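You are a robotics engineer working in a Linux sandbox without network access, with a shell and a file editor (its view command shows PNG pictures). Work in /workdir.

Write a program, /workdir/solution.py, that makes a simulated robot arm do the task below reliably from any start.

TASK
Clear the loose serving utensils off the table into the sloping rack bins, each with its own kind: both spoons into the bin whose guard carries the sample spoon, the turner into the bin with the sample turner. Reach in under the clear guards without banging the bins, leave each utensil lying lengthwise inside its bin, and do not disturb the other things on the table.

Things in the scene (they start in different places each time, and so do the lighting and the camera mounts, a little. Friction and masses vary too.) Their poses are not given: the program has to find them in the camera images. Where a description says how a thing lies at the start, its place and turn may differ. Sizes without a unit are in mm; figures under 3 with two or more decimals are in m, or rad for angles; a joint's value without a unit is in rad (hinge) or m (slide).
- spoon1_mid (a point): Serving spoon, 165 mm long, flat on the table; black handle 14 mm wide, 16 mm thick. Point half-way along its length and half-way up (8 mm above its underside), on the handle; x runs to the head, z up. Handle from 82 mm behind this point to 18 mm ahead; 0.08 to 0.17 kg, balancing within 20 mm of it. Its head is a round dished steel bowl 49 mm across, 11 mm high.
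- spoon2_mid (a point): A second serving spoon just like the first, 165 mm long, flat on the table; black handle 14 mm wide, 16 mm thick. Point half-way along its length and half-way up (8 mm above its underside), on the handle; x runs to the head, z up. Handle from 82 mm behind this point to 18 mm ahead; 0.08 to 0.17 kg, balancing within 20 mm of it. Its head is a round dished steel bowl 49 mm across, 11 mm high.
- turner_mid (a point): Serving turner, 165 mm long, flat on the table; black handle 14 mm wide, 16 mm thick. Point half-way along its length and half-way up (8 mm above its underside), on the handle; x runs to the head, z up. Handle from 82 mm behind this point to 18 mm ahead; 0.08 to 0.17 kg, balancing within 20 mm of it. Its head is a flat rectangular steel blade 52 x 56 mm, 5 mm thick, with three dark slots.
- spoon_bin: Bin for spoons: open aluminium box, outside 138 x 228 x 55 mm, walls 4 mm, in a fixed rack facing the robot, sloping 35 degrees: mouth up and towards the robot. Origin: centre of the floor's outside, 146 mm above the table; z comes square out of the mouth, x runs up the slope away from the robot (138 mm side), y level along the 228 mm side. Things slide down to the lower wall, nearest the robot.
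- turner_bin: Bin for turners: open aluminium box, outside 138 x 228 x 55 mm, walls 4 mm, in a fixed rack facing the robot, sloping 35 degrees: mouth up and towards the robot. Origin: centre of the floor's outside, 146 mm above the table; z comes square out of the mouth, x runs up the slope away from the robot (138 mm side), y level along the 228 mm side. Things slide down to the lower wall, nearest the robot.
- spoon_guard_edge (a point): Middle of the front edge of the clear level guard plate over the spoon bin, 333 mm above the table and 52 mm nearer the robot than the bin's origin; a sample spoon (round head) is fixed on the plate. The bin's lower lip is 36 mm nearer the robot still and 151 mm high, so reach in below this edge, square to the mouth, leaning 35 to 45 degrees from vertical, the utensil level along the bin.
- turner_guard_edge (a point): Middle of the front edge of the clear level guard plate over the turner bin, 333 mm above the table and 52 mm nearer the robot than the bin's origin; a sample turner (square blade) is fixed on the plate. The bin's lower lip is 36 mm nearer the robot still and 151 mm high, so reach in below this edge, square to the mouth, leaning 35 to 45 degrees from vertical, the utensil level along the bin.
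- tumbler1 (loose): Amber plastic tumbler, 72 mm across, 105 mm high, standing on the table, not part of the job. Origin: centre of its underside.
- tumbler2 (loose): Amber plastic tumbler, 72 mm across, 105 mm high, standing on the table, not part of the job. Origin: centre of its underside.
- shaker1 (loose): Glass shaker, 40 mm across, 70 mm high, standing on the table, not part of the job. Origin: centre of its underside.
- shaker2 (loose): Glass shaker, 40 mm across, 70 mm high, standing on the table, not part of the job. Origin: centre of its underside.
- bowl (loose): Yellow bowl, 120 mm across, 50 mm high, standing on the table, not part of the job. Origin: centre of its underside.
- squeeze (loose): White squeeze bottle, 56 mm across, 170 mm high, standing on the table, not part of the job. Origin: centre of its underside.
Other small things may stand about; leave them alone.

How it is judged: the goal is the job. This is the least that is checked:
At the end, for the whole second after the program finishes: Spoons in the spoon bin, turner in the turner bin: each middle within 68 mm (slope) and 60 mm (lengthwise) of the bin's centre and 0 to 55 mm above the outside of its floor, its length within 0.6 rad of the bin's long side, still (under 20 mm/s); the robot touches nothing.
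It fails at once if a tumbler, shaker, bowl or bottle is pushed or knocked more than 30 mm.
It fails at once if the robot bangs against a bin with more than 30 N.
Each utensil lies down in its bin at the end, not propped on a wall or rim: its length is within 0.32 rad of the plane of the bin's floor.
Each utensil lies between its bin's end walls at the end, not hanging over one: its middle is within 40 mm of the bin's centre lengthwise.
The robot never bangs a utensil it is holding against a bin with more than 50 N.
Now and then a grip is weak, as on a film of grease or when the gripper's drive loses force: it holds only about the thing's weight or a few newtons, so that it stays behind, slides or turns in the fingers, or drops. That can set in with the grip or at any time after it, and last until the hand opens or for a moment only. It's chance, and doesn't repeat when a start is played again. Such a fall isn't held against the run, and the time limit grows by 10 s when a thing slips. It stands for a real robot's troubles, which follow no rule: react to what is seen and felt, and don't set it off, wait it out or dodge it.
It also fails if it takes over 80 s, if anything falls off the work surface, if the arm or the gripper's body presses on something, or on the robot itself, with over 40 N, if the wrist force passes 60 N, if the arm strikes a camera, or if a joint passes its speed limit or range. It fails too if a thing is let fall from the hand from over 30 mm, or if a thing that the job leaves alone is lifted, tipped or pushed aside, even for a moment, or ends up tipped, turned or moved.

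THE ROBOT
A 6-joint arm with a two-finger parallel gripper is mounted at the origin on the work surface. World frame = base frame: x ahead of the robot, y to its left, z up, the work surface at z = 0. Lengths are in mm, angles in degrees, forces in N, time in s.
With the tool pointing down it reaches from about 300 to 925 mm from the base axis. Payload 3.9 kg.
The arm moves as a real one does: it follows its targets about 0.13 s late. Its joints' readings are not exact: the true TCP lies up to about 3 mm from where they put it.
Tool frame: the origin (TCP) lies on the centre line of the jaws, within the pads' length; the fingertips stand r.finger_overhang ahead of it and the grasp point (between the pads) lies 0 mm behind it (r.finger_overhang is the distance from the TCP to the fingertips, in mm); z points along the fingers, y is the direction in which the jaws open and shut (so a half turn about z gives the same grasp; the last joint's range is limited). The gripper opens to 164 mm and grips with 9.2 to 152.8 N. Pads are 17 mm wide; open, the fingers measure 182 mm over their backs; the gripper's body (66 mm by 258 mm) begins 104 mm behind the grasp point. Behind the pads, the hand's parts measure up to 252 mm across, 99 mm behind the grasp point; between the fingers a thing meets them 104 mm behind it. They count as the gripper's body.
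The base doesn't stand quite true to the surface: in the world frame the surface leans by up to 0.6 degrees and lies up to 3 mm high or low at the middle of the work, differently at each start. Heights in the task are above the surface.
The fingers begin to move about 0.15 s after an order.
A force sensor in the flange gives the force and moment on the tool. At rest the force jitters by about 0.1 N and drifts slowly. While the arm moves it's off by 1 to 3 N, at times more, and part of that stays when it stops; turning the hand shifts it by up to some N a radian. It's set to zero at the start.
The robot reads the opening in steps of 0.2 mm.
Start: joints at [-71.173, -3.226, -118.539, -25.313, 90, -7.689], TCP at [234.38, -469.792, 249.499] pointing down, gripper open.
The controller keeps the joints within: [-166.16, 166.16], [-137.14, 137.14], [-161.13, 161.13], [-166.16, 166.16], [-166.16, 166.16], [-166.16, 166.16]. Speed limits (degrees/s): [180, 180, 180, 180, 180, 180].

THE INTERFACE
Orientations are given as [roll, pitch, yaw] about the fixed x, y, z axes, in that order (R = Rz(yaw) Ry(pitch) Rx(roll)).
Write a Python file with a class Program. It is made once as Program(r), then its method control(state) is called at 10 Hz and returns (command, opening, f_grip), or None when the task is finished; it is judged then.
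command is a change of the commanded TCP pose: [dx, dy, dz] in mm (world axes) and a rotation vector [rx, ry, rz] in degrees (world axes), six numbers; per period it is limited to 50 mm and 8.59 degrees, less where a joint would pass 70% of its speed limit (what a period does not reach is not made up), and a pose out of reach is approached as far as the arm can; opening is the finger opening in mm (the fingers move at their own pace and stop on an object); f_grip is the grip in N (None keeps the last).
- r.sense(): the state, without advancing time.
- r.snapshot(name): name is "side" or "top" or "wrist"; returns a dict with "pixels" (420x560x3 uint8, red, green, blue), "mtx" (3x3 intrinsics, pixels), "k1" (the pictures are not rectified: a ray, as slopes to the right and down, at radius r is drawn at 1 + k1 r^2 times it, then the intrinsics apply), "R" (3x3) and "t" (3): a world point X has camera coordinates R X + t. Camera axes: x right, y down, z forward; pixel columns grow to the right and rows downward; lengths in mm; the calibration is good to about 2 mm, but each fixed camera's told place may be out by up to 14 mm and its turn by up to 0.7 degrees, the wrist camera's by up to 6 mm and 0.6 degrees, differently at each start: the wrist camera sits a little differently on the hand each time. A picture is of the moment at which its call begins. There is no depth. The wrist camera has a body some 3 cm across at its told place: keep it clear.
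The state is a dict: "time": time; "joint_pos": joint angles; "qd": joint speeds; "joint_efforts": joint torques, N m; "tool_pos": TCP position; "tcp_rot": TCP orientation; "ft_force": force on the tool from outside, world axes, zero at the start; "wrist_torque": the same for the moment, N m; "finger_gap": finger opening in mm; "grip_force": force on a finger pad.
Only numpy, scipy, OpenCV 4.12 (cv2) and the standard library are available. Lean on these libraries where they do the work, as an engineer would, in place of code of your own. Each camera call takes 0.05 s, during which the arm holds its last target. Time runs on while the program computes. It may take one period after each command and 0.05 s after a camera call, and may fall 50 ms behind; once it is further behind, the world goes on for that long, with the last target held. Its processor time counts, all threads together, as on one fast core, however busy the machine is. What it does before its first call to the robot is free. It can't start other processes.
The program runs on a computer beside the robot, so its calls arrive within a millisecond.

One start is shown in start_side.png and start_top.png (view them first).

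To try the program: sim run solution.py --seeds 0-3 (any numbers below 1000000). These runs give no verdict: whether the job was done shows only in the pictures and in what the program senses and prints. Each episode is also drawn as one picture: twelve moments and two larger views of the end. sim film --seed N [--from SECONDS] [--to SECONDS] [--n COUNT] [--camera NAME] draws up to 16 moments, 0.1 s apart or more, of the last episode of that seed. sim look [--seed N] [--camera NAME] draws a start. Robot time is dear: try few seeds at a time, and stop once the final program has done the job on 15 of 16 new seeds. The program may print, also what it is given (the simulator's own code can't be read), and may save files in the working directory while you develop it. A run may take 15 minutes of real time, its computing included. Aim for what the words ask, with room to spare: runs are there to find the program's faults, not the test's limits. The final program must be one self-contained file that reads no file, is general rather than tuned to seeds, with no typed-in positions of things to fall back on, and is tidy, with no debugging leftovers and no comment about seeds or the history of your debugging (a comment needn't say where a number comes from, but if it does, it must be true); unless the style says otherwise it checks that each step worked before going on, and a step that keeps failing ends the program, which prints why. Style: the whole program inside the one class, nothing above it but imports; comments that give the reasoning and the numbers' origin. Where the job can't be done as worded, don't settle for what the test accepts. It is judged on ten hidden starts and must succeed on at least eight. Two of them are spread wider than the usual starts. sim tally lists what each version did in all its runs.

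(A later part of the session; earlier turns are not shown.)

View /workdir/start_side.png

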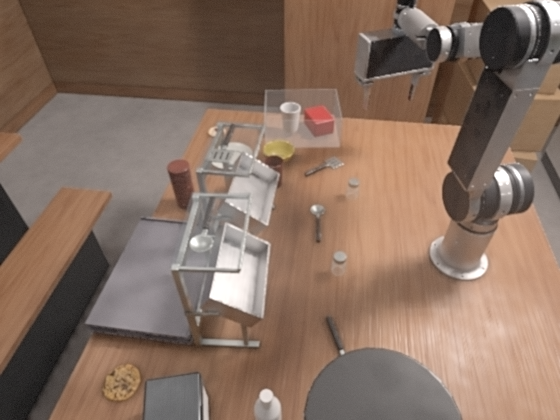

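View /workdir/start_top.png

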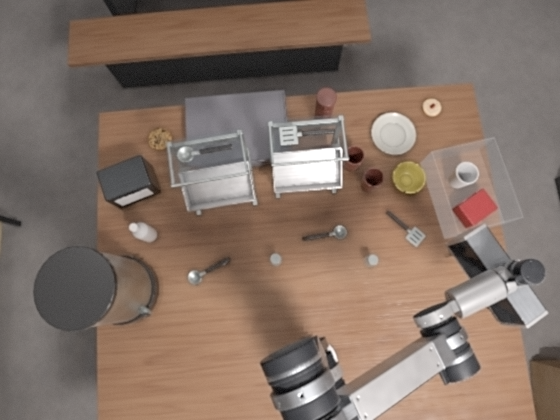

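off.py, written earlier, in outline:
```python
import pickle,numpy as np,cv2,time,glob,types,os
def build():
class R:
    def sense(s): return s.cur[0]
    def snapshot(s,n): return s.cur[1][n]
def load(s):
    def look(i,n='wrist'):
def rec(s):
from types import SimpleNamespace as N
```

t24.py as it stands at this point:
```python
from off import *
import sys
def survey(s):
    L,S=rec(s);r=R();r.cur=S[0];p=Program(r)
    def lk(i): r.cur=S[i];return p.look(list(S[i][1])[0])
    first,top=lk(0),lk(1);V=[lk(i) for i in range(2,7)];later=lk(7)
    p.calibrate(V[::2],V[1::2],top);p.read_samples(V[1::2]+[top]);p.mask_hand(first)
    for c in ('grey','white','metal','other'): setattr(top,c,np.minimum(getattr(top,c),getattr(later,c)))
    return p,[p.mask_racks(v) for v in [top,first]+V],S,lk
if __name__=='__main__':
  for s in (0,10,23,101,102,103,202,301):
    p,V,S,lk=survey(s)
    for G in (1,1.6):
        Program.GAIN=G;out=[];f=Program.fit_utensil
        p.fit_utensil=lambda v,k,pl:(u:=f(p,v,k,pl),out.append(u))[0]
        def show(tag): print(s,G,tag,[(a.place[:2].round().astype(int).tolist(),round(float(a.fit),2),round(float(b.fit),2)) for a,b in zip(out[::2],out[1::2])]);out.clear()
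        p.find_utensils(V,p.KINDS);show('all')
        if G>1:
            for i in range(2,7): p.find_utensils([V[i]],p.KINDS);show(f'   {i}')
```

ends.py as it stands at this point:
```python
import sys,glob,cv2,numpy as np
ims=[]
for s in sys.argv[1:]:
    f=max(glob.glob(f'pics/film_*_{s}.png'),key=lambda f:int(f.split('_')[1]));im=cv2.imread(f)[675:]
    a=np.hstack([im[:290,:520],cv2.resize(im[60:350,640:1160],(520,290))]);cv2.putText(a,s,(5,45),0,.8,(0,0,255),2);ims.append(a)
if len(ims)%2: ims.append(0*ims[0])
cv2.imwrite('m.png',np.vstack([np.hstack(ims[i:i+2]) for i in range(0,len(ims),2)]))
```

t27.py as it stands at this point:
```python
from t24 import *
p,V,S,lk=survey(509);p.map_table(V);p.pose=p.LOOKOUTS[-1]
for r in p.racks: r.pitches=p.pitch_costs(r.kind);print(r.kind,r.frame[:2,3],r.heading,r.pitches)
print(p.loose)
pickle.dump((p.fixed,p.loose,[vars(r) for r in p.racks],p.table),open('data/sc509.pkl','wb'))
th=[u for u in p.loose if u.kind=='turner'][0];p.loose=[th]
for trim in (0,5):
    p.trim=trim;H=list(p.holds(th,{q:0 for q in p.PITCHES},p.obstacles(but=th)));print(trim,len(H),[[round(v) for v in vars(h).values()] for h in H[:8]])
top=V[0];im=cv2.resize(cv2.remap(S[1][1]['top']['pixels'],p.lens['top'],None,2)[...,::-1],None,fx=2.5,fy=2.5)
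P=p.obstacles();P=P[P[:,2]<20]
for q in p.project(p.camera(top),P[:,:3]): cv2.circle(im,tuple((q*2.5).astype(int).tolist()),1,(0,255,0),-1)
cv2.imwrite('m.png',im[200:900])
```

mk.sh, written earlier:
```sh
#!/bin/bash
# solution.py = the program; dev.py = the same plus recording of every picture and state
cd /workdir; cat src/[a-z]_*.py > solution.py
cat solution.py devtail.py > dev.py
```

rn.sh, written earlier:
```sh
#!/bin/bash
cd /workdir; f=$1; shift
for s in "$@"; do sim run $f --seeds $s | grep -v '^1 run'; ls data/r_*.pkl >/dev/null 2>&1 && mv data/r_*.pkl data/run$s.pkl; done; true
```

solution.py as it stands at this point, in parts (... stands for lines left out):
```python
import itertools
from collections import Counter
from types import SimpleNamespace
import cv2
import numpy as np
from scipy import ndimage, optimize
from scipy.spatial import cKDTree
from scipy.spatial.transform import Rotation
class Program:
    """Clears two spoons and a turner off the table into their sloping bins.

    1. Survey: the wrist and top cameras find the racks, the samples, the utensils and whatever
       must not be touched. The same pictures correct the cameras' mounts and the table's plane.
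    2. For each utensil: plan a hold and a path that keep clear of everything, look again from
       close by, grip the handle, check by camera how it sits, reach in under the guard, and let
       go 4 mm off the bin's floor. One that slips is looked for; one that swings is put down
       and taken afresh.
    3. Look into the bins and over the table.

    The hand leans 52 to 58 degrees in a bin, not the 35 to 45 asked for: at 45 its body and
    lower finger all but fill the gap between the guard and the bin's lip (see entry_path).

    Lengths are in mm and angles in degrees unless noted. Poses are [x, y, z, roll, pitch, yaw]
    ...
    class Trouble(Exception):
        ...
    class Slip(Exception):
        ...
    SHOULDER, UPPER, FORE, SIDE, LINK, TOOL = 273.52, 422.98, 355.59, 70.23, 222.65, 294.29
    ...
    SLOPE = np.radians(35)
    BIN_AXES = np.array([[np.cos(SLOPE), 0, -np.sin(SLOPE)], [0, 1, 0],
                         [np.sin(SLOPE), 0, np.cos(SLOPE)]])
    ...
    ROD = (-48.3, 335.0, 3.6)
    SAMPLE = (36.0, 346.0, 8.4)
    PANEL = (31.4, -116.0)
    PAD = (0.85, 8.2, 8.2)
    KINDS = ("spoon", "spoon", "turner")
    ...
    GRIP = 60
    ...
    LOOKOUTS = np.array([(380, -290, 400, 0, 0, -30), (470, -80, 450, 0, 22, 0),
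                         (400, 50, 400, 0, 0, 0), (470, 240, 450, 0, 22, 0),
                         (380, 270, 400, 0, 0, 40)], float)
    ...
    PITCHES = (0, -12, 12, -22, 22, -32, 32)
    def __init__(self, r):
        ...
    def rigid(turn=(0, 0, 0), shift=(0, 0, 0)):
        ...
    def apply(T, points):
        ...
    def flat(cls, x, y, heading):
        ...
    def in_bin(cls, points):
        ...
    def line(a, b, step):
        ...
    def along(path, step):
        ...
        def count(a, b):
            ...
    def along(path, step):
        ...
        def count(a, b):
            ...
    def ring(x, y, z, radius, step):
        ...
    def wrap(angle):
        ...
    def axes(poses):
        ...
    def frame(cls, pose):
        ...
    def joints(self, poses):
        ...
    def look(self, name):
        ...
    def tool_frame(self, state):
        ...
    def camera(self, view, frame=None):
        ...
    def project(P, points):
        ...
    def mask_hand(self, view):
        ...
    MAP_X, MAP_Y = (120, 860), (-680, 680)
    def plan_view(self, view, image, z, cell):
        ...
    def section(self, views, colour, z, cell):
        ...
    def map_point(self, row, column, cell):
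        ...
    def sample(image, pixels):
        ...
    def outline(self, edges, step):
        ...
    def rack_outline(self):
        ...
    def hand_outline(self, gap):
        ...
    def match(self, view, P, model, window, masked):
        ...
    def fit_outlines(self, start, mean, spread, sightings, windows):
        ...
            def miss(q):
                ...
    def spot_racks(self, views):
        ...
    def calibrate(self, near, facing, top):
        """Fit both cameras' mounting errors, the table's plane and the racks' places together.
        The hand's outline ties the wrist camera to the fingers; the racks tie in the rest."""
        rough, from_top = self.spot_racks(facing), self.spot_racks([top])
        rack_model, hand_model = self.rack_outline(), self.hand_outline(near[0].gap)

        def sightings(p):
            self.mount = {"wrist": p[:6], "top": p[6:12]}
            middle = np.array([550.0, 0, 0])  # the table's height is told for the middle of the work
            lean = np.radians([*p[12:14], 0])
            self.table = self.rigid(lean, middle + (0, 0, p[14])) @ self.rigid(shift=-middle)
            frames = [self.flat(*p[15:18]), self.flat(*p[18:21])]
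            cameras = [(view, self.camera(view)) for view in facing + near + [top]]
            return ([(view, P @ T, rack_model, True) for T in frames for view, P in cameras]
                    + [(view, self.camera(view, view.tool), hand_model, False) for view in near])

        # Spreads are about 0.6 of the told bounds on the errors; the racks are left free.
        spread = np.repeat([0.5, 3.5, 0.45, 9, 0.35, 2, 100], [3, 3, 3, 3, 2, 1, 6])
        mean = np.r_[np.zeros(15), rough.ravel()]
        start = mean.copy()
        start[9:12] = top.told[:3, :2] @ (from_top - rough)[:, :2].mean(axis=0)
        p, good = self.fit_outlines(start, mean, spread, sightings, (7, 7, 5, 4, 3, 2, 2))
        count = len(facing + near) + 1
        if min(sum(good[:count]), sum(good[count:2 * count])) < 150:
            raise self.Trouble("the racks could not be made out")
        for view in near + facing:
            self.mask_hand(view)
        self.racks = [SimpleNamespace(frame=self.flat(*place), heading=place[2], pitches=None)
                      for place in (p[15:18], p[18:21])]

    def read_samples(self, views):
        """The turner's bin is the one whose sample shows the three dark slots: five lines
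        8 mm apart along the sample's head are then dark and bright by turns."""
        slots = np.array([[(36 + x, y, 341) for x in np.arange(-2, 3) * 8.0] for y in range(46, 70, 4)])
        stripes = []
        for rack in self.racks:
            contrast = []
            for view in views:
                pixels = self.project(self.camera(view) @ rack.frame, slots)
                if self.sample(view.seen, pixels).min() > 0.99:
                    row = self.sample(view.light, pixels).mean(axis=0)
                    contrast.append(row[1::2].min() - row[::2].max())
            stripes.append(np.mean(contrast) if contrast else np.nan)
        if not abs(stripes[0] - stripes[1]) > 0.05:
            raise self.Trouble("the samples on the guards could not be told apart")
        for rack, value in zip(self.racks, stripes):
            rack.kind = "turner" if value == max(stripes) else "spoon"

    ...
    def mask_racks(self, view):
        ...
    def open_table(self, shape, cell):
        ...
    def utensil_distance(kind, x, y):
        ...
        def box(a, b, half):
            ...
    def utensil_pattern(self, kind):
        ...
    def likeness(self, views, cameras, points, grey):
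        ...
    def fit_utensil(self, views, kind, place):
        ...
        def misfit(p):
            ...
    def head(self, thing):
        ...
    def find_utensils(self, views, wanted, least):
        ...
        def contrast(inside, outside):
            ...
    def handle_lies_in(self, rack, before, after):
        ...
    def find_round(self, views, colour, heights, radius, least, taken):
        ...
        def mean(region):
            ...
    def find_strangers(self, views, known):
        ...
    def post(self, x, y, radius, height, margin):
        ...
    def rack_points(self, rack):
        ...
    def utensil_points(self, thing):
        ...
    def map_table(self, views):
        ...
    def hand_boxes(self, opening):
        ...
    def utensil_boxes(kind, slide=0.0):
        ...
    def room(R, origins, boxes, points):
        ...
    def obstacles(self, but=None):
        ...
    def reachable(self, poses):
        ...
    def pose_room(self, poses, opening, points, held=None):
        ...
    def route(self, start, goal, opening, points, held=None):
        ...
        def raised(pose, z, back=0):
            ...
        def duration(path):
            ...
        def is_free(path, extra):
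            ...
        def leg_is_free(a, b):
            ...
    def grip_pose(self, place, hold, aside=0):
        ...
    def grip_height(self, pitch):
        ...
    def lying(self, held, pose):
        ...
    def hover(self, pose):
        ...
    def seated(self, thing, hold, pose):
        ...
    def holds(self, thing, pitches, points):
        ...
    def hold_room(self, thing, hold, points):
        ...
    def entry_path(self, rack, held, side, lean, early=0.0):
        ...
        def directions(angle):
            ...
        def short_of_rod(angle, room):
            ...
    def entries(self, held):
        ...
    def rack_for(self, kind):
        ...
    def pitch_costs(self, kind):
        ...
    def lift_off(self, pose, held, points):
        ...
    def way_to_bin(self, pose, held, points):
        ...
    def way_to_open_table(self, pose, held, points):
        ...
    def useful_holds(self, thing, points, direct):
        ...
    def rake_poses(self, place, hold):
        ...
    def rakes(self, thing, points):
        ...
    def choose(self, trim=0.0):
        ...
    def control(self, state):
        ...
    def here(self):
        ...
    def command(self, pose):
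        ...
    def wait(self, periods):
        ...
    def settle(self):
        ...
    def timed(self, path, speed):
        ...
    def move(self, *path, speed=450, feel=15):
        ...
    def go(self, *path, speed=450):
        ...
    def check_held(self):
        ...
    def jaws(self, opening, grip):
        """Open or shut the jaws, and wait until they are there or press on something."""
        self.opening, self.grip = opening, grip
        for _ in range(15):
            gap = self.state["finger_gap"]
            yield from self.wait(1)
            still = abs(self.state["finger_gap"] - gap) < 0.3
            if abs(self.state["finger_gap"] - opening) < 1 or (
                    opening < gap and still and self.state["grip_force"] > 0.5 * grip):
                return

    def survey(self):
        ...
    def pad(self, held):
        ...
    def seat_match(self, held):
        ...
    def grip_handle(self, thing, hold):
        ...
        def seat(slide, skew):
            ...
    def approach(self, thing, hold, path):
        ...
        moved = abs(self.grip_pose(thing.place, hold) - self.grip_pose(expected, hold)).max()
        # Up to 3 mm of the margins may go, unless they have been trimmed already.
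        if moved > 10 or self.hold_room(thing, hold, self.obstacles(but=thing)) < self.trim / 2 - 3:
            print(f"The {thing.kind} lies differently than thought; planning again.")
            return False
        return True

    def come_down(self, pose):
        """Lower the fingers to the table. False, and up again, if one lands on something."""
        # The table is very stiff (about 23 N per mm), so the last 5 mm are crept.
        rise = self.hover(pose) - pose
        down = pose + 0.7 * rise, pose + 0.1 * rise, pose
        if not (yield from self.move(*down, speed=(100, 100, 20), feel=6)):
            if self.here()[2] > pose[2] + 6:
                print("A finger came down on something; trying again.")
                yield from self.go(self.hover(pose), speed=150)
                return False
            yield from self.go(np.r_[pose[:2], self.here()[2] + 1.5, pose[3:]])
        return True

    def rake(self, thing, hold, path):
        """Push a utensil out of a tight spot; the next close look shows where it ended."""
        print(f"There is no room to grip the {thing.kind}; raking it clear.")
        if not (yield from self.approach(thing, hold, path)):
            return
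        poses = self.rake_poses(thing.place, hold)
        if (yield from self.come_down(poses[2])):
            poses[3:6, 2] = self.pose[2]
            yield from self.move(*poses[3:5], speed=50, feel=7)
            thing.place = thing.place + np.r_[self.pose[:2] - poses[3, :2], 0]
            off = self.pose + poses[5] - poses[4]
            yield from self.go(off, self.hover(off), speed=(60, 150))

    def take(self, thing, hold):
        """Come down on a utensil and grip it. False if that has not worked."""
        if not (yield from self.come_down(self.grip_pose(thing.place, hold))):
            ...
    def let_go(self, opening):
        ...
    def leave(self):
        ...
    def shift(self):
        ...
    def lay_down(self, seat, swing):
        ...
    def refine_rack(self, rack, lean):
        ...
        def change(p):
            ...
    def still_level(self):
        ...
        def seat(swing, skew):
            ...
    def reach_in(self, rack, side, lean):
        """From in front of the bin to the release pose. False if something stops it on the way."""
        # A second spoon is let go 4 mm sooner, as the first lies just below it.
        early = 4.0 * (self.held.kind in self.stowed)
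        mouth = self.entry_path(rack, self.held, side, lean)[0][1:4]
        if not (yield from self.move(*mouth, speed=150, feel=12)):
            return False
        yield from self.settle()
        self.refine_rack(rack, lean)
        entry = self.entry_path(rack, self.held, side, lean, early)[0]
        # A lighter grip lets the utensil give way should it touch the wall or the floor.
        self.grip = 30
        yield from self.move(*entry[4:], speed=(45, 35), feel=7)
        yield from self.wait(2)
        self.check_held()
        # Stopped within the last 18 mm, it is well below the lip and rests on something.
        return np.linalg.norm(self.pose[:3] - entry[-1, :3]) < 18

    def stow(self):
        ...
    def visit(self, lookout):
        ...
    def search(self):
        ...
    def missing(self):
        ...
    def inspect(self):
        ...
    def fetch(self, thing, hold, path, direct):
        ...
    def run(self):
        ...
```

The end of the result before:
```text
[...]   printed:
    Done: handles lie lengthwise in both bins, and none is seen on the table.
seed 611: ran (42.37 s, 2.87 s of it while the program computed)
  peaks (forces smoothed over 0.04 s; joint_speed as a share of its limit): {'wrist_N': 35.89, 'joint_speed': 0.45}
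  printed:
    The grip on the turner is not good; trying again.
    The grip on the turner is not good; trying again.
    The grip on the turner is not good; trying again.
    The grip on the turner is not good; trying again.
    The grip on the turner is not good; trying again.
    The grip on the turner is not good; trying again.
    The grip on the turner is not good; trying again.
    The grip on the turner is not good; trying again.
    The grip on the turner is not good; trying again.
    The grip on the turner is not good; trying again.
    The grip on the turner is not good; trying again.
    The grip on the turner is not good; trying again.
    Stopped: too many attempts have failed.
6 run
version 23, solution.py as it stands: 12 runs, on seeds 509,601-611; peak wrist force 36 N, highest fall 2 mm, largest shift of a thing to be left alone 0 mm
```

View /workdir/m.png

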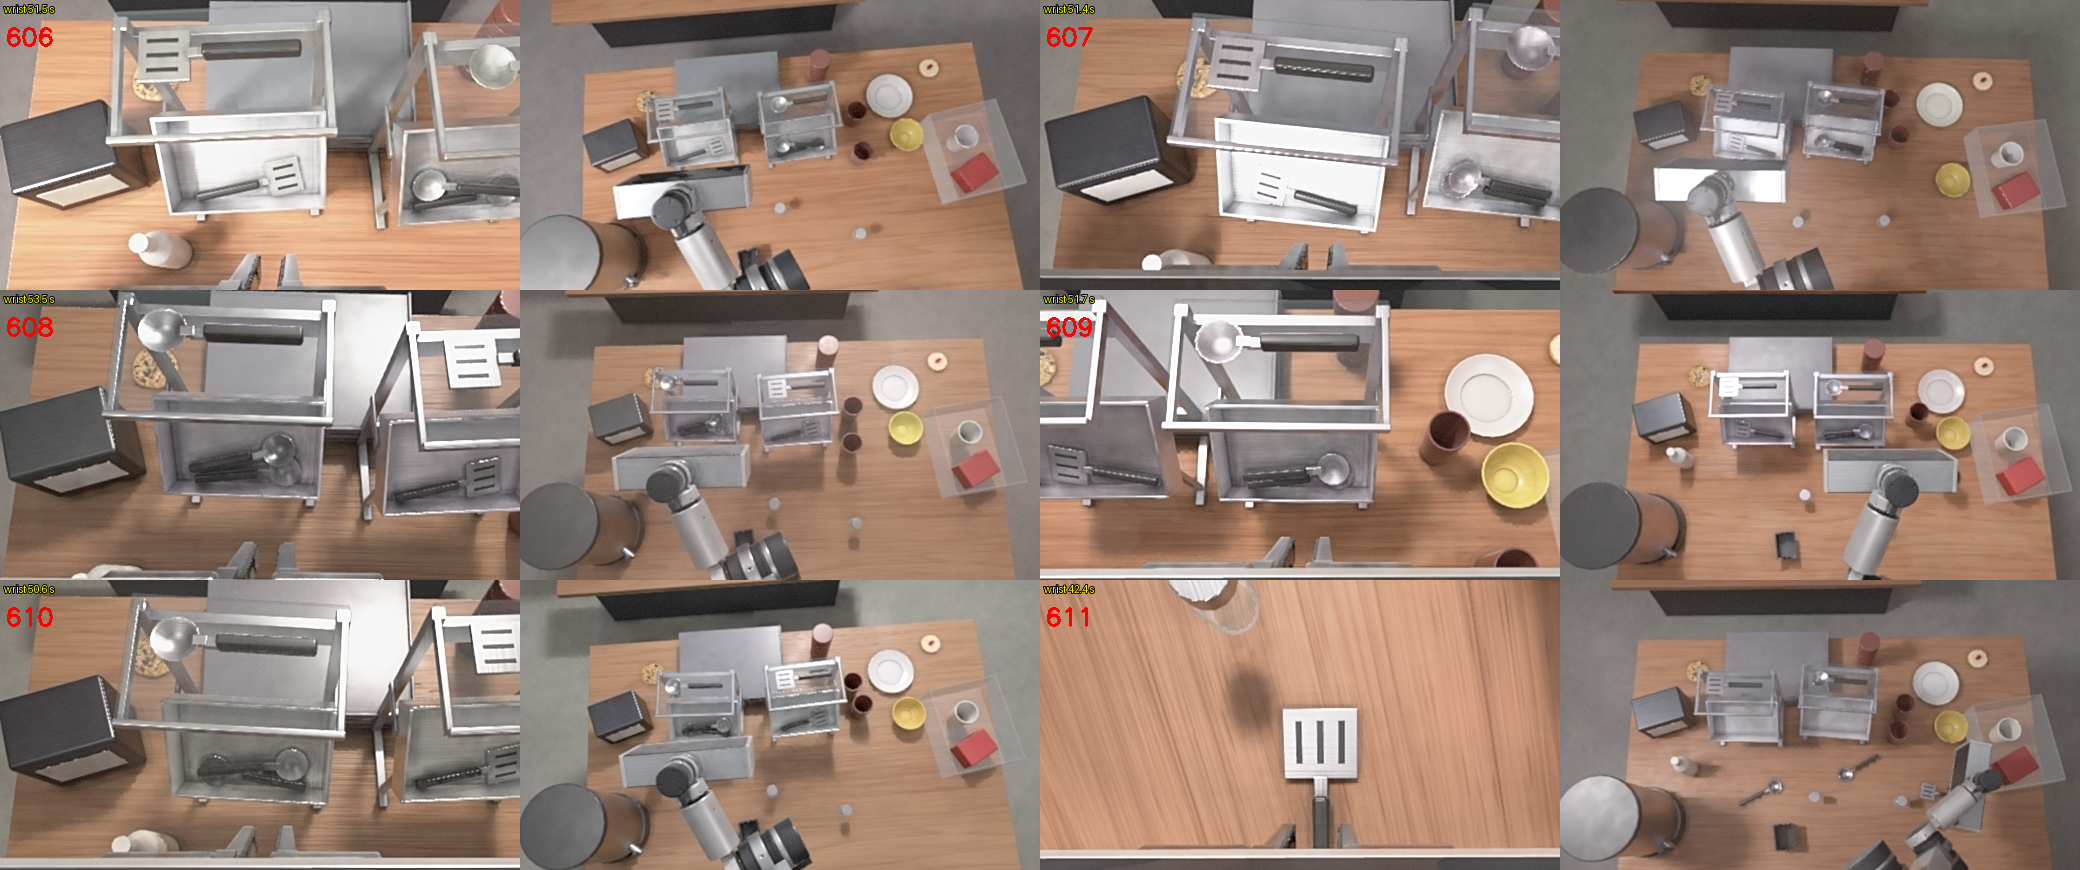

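```bash
cd /workdir && cat dev.py > sw.py; cat >> sw.py <<'E'
_Dev = Program
class Program(_Dev):
    n = 0
    def choose(s, trim=0.0):
        s.n += 1
        if s.n > 2: raise s.Trouble('test')
        return super().choose(trim)
E
./rn.sh sw.py 611; python3 - <<'E'
from off import *
L,S=rec(611)
print(L[-1][6],L[-1][7])
for l in L:
    if l[0]['time']>7.5: print(round(l[0]['time'],1),l[1],round(l[2]),l[3],l[0]['ft_force'],l[0]['tool_pos'],round(l[0]['finger_gap'],1),round(l[0]['grip_force'],1))
E
```

```text
seed 611: ran (15.17 s, 1.38 s of it while the program computed)
  peaks (forces smoothed over 0.04 s; joint_speed as a share of its limit): {'wrist_N': 33.64, 'joint_speed': 0.45}
  printed:
    The grip on the turner is not good; trying again.
    The grip on the turner is not good; trying again.
    Stopped: test.
seed 611 drawn, picture: /workdir/pics/film_66_611.png
[[ 1.   -0.   -0.    0.  ]
 [-0.    1.   -0.    0.  ]
 [ 0.    0.    1.   -2.19]
 [ 0.    0.    0.    1.  ]] {'wrist': array([ 0.39,  0.06, -0.11,  4.15, -2.71, -0.36]), 'top': array([ 0.23,  0.26,  0.29,  4.78, -5.93, -3.25])}
7.5 [384.9  -41.51 244.     0.     0.    58.13] 28 30.0 [-1.15  2.94 -0.03] [384.64  44.89 287.46] 73.6 0.0
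7.6 [385.51 -80.45 224.5    0.     0.    60.39] 28 30.0 [-2.02  3.75 -0.32] [385.48   5.96 268.37] 58.8 0.0
7.7 [ 386.12 -119.38  205.      0.      0.     62.66] 28 30.0 [-1.53  3.35 -0.02] [386.29 -32.93 248.98] 43.8 0.0
7.8 [ 386.74 -158.32  185.5     0.      0.     64.92] 28 30.0 [-1.41  2.83  1.11] [387.1  -71.86 229.56] 31.0 0.0
7.9 [ 387.35 -197.26  166.      0.      0.     67.19] 28 30.0 [-1.82  3.79  0.09] [ 387.86 -110.86  210.22] 28.4 0.0
8.0 [ 387.96 -236.2   146.5     0.      0.     69.46] 28 30.0 [-2.76  2.71  1.08] [ 388.5  -149.85  190.83] 28.0 0.0
8.1 [ 388.57 -275.14  127.      0.      0.     71.72] 28 30.0 [-2.93  2.85  1.04] [ 389.11 -188.81  171.49] 28.0 0.0
8.2 [ 389.18 -314.08  107.5     0.      0.     73.99] 28 30.0 [-1.73  4.63  0.38] [ 388.87 -227.13  151.24] 28.0 0.0
8.3 [ 389.8  -353.01   88.      0.      0.     76.25] 28 30.0 [-2.76  2.38 -0.45] [ 389.36 -265.92  131.83] 28.0 0.0
8.4 [ 390.21 -378.97   75.      0.      0.     77.76] 28 30.0 [-2.56  2.76  0.07] [ 389.96 -304.83  112.47] 28.0 0.0
8.5 [ 390.41 -391.95   68.5     0.      0.     78.52] 28 30.0 [-3.86  0.98 -1.47] [ 390.23 -341.81   93.75] 28.0 0.0
8.6 [ 390.41 -391.95   68.5     0.      0.     78.52] 28 30.0 [-3.95 -0.05 -0.77] [ 389.98 -369.55   79.11] 28.0 0.0
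8.7 [ 390.41 -391.95   68.5     0.      0.     78.52] 28 30.0 [-3.43  0.93 -0.72] [ 389.66 -385.28   70.71] 28.0 0.0
8.8 [ 390.41 -391.95   68.5     0.      0.     78.52] 28 30.0 [-3.35  2.08 -0.23] [ 389.83 -390.27   68.38] 28.0 0.0
8.9 [ 390.58 -392.28   65.31    0.      0.     78.4 ] 28 30.0 [-2.86  2.85  0.57] [ 390.3  -391.5    68.24] 28.0 0.0
9.1 [ 390.87 -392.85   58.92    0.      0.     78.19] 28 30.0 [-2.75  3.46  0.75] [ 390.58 -392.16   67.94] 28.0 0.0
9.2 [ 391.16 -393.41   49.32    0.      0.     77.99] 28 30.0 [-3.3   3.53  1.42] [ 391.15 -393.08   65.57] 28.0 0.0
9.3 [ 391.28 -393.65   39.69    0.      0.     77.9 ] 28 30.0 [-2.98  3.15  1.68] [ 391.66 -394.04   60.03] 28.0 0.0
9.4 [ 391.28 -393.65   30.06    0.      0.     77.9 ] 28 30.0 [-3.43  2.39  0.28] [ 391.55 -394.23   51.07] 28.0 0.0
9.5 [ 391.28 -393.65   22.61    0.      0.     77.9 ] 28 30.0 [-2.06  2.63  1.04] [ 391.5  -394.25   41.34] 28.0 0.0
9.6 [ 391.28 -393.65   17.73    0.      0.     77.9 ] 28 30.0 [-3.55  2.24  0.76] [ 391.5  -394.24   31.96] 28.0 0.0
9.7 [ 391.28 -393.65   15.43    0.      0.     77.9 ] 28 30.0 [-3.26  2.78  0.55] [ 391.38 -394.1    24.14] 28.0 0.0
9.8 [ 391.28 -393.65   14.14    0.      0.     77.9 ] 28 30.0 [-2.78  2.97 -0.03] [ 391.32 -394.06   18.8 ] 28.0 0.0
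9.9 [ 391.28 -393.65   13.5     0.      0.     77.9 ] 28 30.0 [-3.26  2.75  0.39] [ 391.35 -394.05   15.79] 28.0 0.0
10.0 [ 391.28 -393.65   13.5     0.      0.     77.9 ] 0 20 [-2.99  2.66  0.64] [ 391.37 -394.14   14.24] 28.0 0.0
10.1 [ 391.28 -393.65   13.5     0.      0.     77.9 ] 0 60 [-13.8   16.91  28.7 ] [ 391.49 -394.21   14.05] 28.0 13.9
10.2 [ 391.28 -393.65   13.5     0.      0.     77.9 ] 28 20 [-13.59   9.7   22.17] [ 391.25 -394.52   14.05] 25.0 10.7
10.3 [ 391.28 -393.65   13.5     0.      0.     77.9 ] 28 20 [-9.82  6.43 18.18] [ 391.11 -394.99   14.11] 13.9 23.9
10.4 [ 391.28 -393.65   13.5     0.      0.     77.9 ] 28 20 [1.72 0.13 6.5 ] [ 391.76 -394.77   14.14] 17.1 2.9
10.5 [ 391.28 -393.65   13.5     0.      0.     77.9 ] 28 20 [2.31 1.17 7.44] [ 392.43 -394.48   14.19] 26.3 3.5
10.6 [ 391.28 -393.65   19.61    0.      0.     77.9 ] 28 20 [2.38 1.06 7.86] [ 392.47 -394.51   14.18] 27.8 3.5
10.7 [ 391.28 -393.65   31.83    0.      0.     77.9 ] 28 20 [-2.6   2.2   0.56] [ 392.03 -394.14   14.29] 28.0 0.0
10.8 [ 391.28 -393.65   50.17    0.      0.     77.9 ] 28 20 [-2.94  3.01 -1.05] [ 390.56 -392.81   17.78] 28.0 0.0
10.9 [ 391.28 -393.65   62.39    0.      0.     77.9 ] 28 20 [-3.26  2.48 -1.54] [ 390.64 -392.99   28.8 ] 28.0 0.0
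11.0 [ 391.28 -393.65   68.5     0.      0.     77.9 ] 28 20 [-2.38  2.14  0.22] [ 390.97 -393.42   44.26] 28.0 0.0
11.1 [ 391.28 -393.65   68.5     0.      0.     77.9 ] 28 20 [-2.66  2.57  0.78] [ 391.2  -393.71   57.35] 28.0 0.0
11.4 [ 391.28 -393.65   68.5     0.      0.     77.9 ] 28 20 [-3.19  2.8   0.22] [ 391.01 -393.7    67.34] 28.0 0.0
11.5 [ 391.28 -393.65   68.5     0.      0.     77.9 ] 28 20 [-2.94  2.8  -0.11] [ 391.   -393.73   67.51] 28.0 0.0
11.6 [ 391.19 -393.83   65.3     0.      0.     77.86] 28 20 [-2.84  2.91  0.4 ] [ 390.99 -393.85   67.65] 28.0 0.0
11.7 [ 391.04 -394.13   58.89    0.      0.     77.79] 28 20 [-3.32  3.06  0.89] [ 391.13 -393.98   67.71] 28.0 0.0
11.8 [ 390.88 -394.43   49.27    0.      0.     77.71] 28 20 [-2.79  2.64  1.29] [ 391.89 -395.03   66.03] 28.0 0.0
11.9 [ 390.82 -394.55   39.64    0.      0.     77.68] 28 20 [-3.06  2.96  1.6 ] [ 391.87 -395.18   60.12] 28.0 0.0
12.0 [ 390.82 -394.55   30.02    0.      0.     77.68] 28 20 [-2.1   2.34  1.23] [ 391.44 -395.11   51.09] 28.0 0.0
12.1 [ 390.82 -394.55   22.58    0.      0.     77.68] 28 20 [-3.49  1.58  0.45] [ 391.17 -395.09   41.38] 28.0 0.0
12.2 [ 390.82 -394.55   17.72    0.      0.     77.68] 28 20 [-2.65  2.24  0.33] [ 391.1  -395.04   32.  ] 28.0 0.0
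12.3 [ 390.82 -394.55   15.43    0.      0.     77.68] 28 20 [-2.58  2.68  0.26] [ 390.98 -394.93   24.21] 28.0 0.0
12.4 [ 390.82 -394.55   14.14    0.      0.     77.68] 28 20 [-3.28  2.9   0.27] [ 390.92 -394.9    18.83] 28.0 0.0
12.5 [ 390.82 -394.55   13.5     0.      0.     77.68] 28 20 [-2.79  1.99 -0.11] [ 390.96 -394.91   15.83] 28.0 0.0
12.6 [ 390.82 -394.55   13.5     0.      0.     77.68] 0 20 [-3.33  2.91  0.33] [ 390.98 -394.98   14.25] 28.0 0.0
12.7 [ 390.82 -394.55   13.5     0.      0.     77.68] 0 60 [-13.99  17.53  28.59] [ 391.01 -395.06   14.04] 28.0 14.2
12.8 [ 390.82 -394.55   13.5     0.      0.     77.68] 28 20 [-12.02   9.86  21.21] [ 390.76 -395.43   14.08] 25.0 10.3
13.0 [ 390.82 -394.55   13.5     0.      0.     77.68] 28 20 [-7.96  6.41 17.7 ] [ 390.54 -396.02   14.12] 13.9 24.4
13.1 [ 390.82 -394.55   13.5     0.      0.     77.68] 28 20 [1.69 0.89 6.52] [ 391.08 -395.8    14.14] 17.1 2.9
13.2 [ 390.82 -394.55   13.5     0.      0.     77.68] 28 20 [2.35 1.   7.23] [ 391.64 -395.65   14.18] 26.3 3.5
13.3 [ 390.82 -394.55   19.61    0.      0.     77.68] 28 20 [2.67 1.52 7.65] [ 391.69 -395.67   14.22] 27.8 3.5
13.4 [ 390.82 -394.55   31.83    0.      0.     77.68] 28 20 [-2.36  2.27 -0.55] [ 391.23 -395.3    14.31] 28.0 0.0
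13.5 [ 390.82 -394.55   50.17    0.      0.     77.68] 28 20 [-3.14  3.04 -1.6 ] [ 389.89 -393.9    17.82] 28.0 0.0
13.6 [ 390.82 -394.55   62.39    0.      0.     77.68] 28 20 [-2.88  3.23 -1.42] [ 390.01 -394.06   28.8 ] 28.0 0.0
13.7 [ 390.82 -394.55   68.5     0.      0.     77.68] 28 20 [-2.6   2.65  1.31] [ 390.35 -394.47   44.31] 28.0 0.0
13.8 [ 390.82 -394.55   68.5     0.      0.     77.68] 28 20 [-2.74  1.97  1.6 ] [ 390.54 -394.76   57.33] 28.0 0.0
```

```bash
cd /workdir && python3 - <<'E'
def edit(f,*pairs):
    s=open(f).read()
    for a,b in pairs:
        assert s.count(a)==1,(f,a,s.count(a))
        s=s.replace(a,b)
    open(f,'w').write(s)
f='src/g_task.py';s=open(f).read()
a=s.index("    def come_down(");b=s.index("    def rake(self")
s=s[:a]+'''    def come_down(self, pose):
        """Lower the fingers to just above the table. False, and up again, if one lands on something.

        The table is very stiff (about 23 N per mm), its height may be some mm out, and the arm
        stops 0.3 s late. So the last 3 mm take a second, which keeps a touch to about 1 mm."""
        rise, free = self.hover(pose) - pose, self.state["ft_force"][2]
        down = [pose + share * rise for share in (0.7, 0.15, 0.055)]
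        clear = yield from self.move(*down, speed=(100, 100, 20), feel=6)
        for share in [*np.linspace(0.05, 0, 11), 0, 0]:
            if clear:
                yield self.command(pose + share * rise)
                clear = self.state["ft_force"][2] - free < 5
        if clear:
            return True
        height = self.here()[2]
        self.pose[2] = height + 2
        yield from self.wait(4)
        if height < pose[2] + 7:  # it was the table; the handle's top is 13 mm further up
            return True
        print("A finger came down on something; trying again.")
        yield from self.go(self.hover(pose), speed=150)
        return False

'''+s[b:]
open(f,'w').write(s)
edit(f,("        self.grip = 30\n","        self.grip = 20\n"))
edit('src/f_move.py',
('''        for _ in range(15):
            gap = self.state["finger_gap"]
            yield from self.wait(1)
            still = abs(self.state["finger_gap"] - gap) < 0.3
''','''        for period in range(15):
            gap = self.state["finger_gap"]
            yield from self.wait(1)
            still = period >= 2 and abs(self.state["finger_gap"] - gap) < 0.3  # they start 0.15 s late
'''))
edit('src/a_head.py',('''       go 4 mm off the bin's floor. One that slips is looked for; one that swings is put down
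       and taken afresh.''','''       go 4 mm off the bin's floor. One that lies in a tight spot is first lifted or raked into
       the open; one that slips is looked for; one that swings is put down and taken afresh.'''))
E
./mk.sh; cat > t29.py <<'E'
import off,re,glob,types
src=open('solution.py').read().replace("        if not abs(stripes[0]","        print('  stripes',np.round(stripes,2))\n        if not abs(stripes[0]").replace("        if min(sum(good[:count])","        print('  good',sum(good[:count]),sum(good[count:2*count]),end='')\n        if min(sum(good[:count])")
m=types.ModuleType('s');exec(src,m.__dict__);off.Program=m.Program
from t24 import *
for s in (0,10,23,101,102,103,202,301,509,611): print(s,end='');survey(s)
E
python3 t29.py; sim run solution.py --seeds 611 | grep -v drawn
```

```text
0  good 521 484  stripes [-0.37  0.16]
10  good 541 464  stripes [-0.52  0.21]
23  good 518 466  stripes [-0.13  0.43]
101  good 552 452  stripes [ 0.48 -0.18]
102  good 576 514  stripes [-0.23  0.35]
103  good 558 457  stripes [ 0.41 -0.38]
202  good 558 499  stripes [-0.42  0.29]
301  good 579 480  stripes [ 0.37 -0.21]
509  good 581 502  stripes [ 0.21 -0.11]
611  good 534 419  stripes [-0.53  0.22]
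seed 611: ran (60.98 s, 1.88 s of it while the program computed)
  peaks (forces smoothed over 0.04 s; joint_speed as a share of its limit): {'wrist_N': 13.96, 'joint_speed': 0.59}
  printed:
    The grip on the spoon is not good; trying again.
    Done: handles lie lengthwise in both bins, and none is seen on the table.
1 run
```

```bash
cd /workdir && sim run solution.py --seeds 701-705 | grep -v drawn; python3 ends.py 611 701 702 703 704 705; sim tally | tail -1
```

View /workdir/m.png

```text
seed 701: ran (52.63 s, 1.83 s of it while the program computed)
  peaks (forces smoothed over 0.04 s; joint_speed as a share of its limit): {'wrist_N': 4.32, 'joint_speed': 0.58}
  printed:
    Done: handles lie lengthwise in both bins, and none is seen on the table.
seed 702: ran (57.73 s, 2.23 s of it while the program computed)
  peaks (forces smoothed over 0.04 s; joint_speed as a share of its limit): {'wrist_N': 4.72, 'joint_speed': 0.58}
  printed:
    Done: handles lie lengthwise in both bins, and none is seen on the table.
seed 703: ran (62.53 s, 2.63 s of it while the program computed)
  peaks (forces smoothed over 0.04 s; joint_speed as a share of its limit): {'wrist_N': 4.22, 'joint_speed': 0.58}
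  printed:
    The turner slipped out of the fingers; looking for it.
    Done: handles lie lengthwise in both bins, and none is seen on the table.
seed 704: ran (55.64 s, 1.84 s of it while the program computed)
  peaks (forces smoothed over 0.04 s; joint_speed as a share of its limit): {'wrist_N': 7.95, 'joint_speed': 0.58}
  printed:
    Done: handles lie lengthwise in both bins, and none is seen on the table.
seed 705: ran (62.7 s, 25.15 s of it while the program computed)
  peaks (forces smoothed over 0.04 s; joint_speed as a share of its limit): {'wrist_N': 5.88, 'joint_speed': 0.59}
  printed:
    Stopped: no utensil can be taken to its bin without touching something else.
5 run
version 25, solution.py as it stands: 6 runs, on seeds 611,701-705; peak wrist force 14 N, highest fall 2 mm, largest shift of a thing to be left alone 0 mm
```

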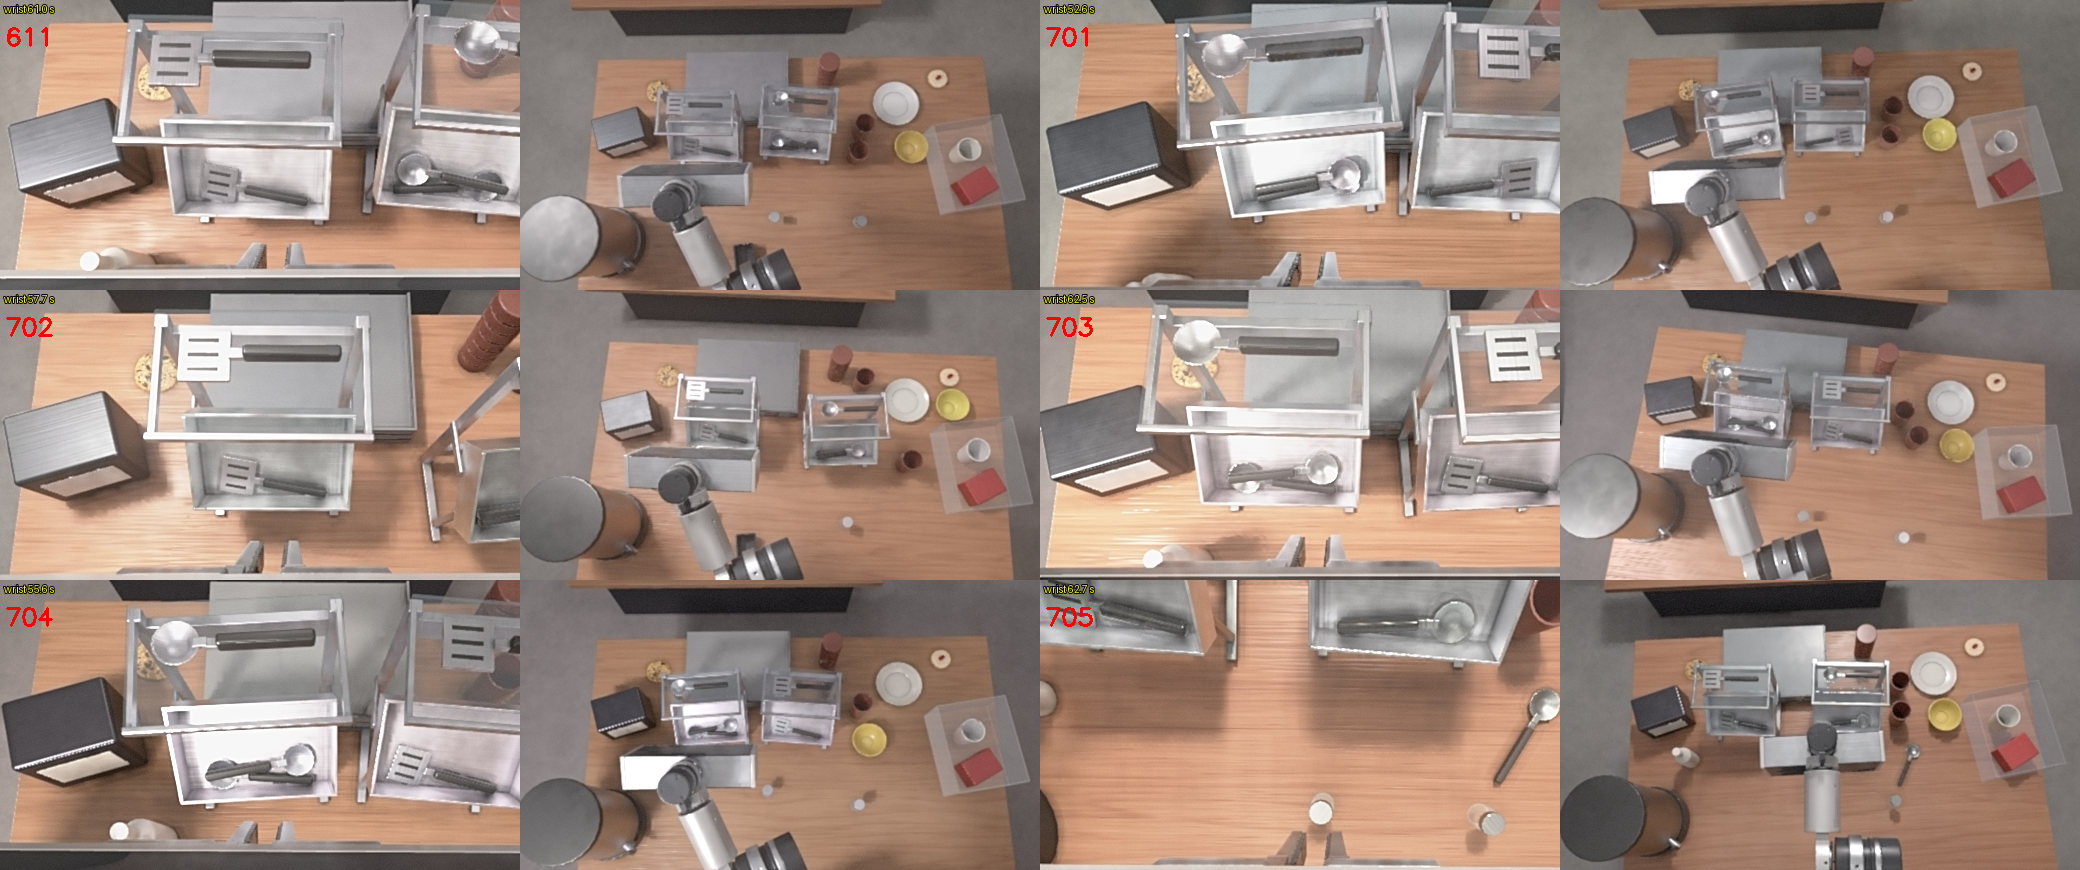

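```bash
cd /workdir && cat dev.py > sw.py; cat >> sw.py <<'E'
_Dev = Program
class Program(_Dev):
    def choose(s, trim=0.0): raise s.Trouble('survey only')
E
./rn.sh sw.py 705 | head -1; cat > t27.py <<'E'
from t24 import *
p,V,S,lk=survey(705)
out=[];f=Program.fit_utensil
p.fit_utensil=lambda v,k,pl:(u:=f(p,v,k,pl),out.append(u))[0]
def show(tag): print(tag,[(a.place.round().astype(int).tolist(),round(float(a.fit),2),round(float(b.fit),2)) for a,b in zip(out[::2],out[1::2])]);out.clear()
for i in range(7): p.find_utensils([V[i]],p.KINDS,.6);show(i)
p.map_table(V);show('all');print(p.loose)
top=V[0];im=cv2.resize(cv2.remap(S[1][1]['top']['pixels'],p.lens['top'],None,2)[...,::-1],None,fx=2,fy=2)
P=p.obstacles();P=P[P[:,2]<20]
for q in p.project(p.camera(top),P[:,:3]): cv2.circle(im,tuple((q*2).astype(int).tolist()),1,(0,255,0),-1)
g=p.section(V,'grey',8,1.5)[::-1,::-1];g=cv2.cvtColor((g*255).astype(np.uint8),8);g=cv2.resize(g,(1120,600))
cv2.imwrite('m.png',np.hstack([im[150:750],g]))
E
python3 t27.py
```

View /workdir/m.png

```text
seed 705: ran (7.92 s, 0.92 s of it while the program computed)
0 [([456, -73, 110], 0.36, 0.64), ([429, 129, 267], 0.44, 0.61), ([412, -637, 280], 0.48, 0.41), ([463, -262, 332], 0.31, 0.53), ([852, -464, 7], 0.13, 0.11), ([389, -228, 158], 0.46, 0.46)]
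1 [([487, -273, 342], 0.26, 0.37), ([491, -555, 32], 0.29, 0.32), ([448, -584, 212], 0.29, 0.28), ([414, -602, 82], 0.35, 0.35), ([545, -465, 149], 0.32, 0.32), ([418, -682, 276], 0.61, 0.61)]
2 [([461, -262, 333], 0.76, 0.65), ([455, -77, 109], 0.55, 0.81), ([371, -215, 152], 0.55, 0.47), ([393, -651, 279], 0.38, 0.35), ([388, -611, 273], 0.33, 0.31), ([463, -101, 110], 0.45, 0.6)]
3 [([852, -476, 3], 0.15, 0.1), ([863, -331, -13], 0.15, 0.16), ([814, -321, 169], 0.12, 0.12), ([853, 420, 1], 0.41, 0.35), ([594, 204, -5], 0.34, 0.3), ([616, -365, 216], -0.0, -0.0)]
4 [([460, -264, 333], 0.76, 0.64), ([427, 131, 269], 0.84, 0.69), ([454, -78, 109], 0.52, 0.86), ([374, -234, 166], 0.33, 0.35), ([432, 36, 275], 0.23, 0.36), ([598, 205, -5], 0.41, 0.38)]
5 [([642, 580, 286], 0.24, 0.23), ([539, 572, 85], 0.28, 0.29), ([680, 549, 60], 0.04, 0.11), ([742, 633, 53], 0.3, 0.24), ([796, 655, 118], 0.33, 0.3), ([701, 579, 232], 0.09, 0.05)]
6 [([427, 130, 268], 0.82, 0.7), ([237, 561, 159], 0.39, 0.36), ([356, 566, 28], 0.42, 0.39), ([411, 645, 254], 0.49, 0.42), ([384, 592, 44], 0.44, 0.44), ([127, 593, 3], 0.21, 0.26)]
all [([462, -263, 333], 0.66, 0.67), ([454, -77, 110], 0.49, 0.8), ([428, 129, 268], 0.78, 0.7), ([642, 579, 286], 0.25, 0.22), ([382, -226, 156], 0.44, 0.39), ([459, -262, 333], 0.55, 0.68)]
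[namespace(kind='turner', place=array([454.38, -80.57, 111.67]), fit=np.float64(0.8008686526502251)), namespace(kind='spoon', place=array([427.52, 129.21, 268.46]), fit=np.float64(0.7773440390324292))]
```

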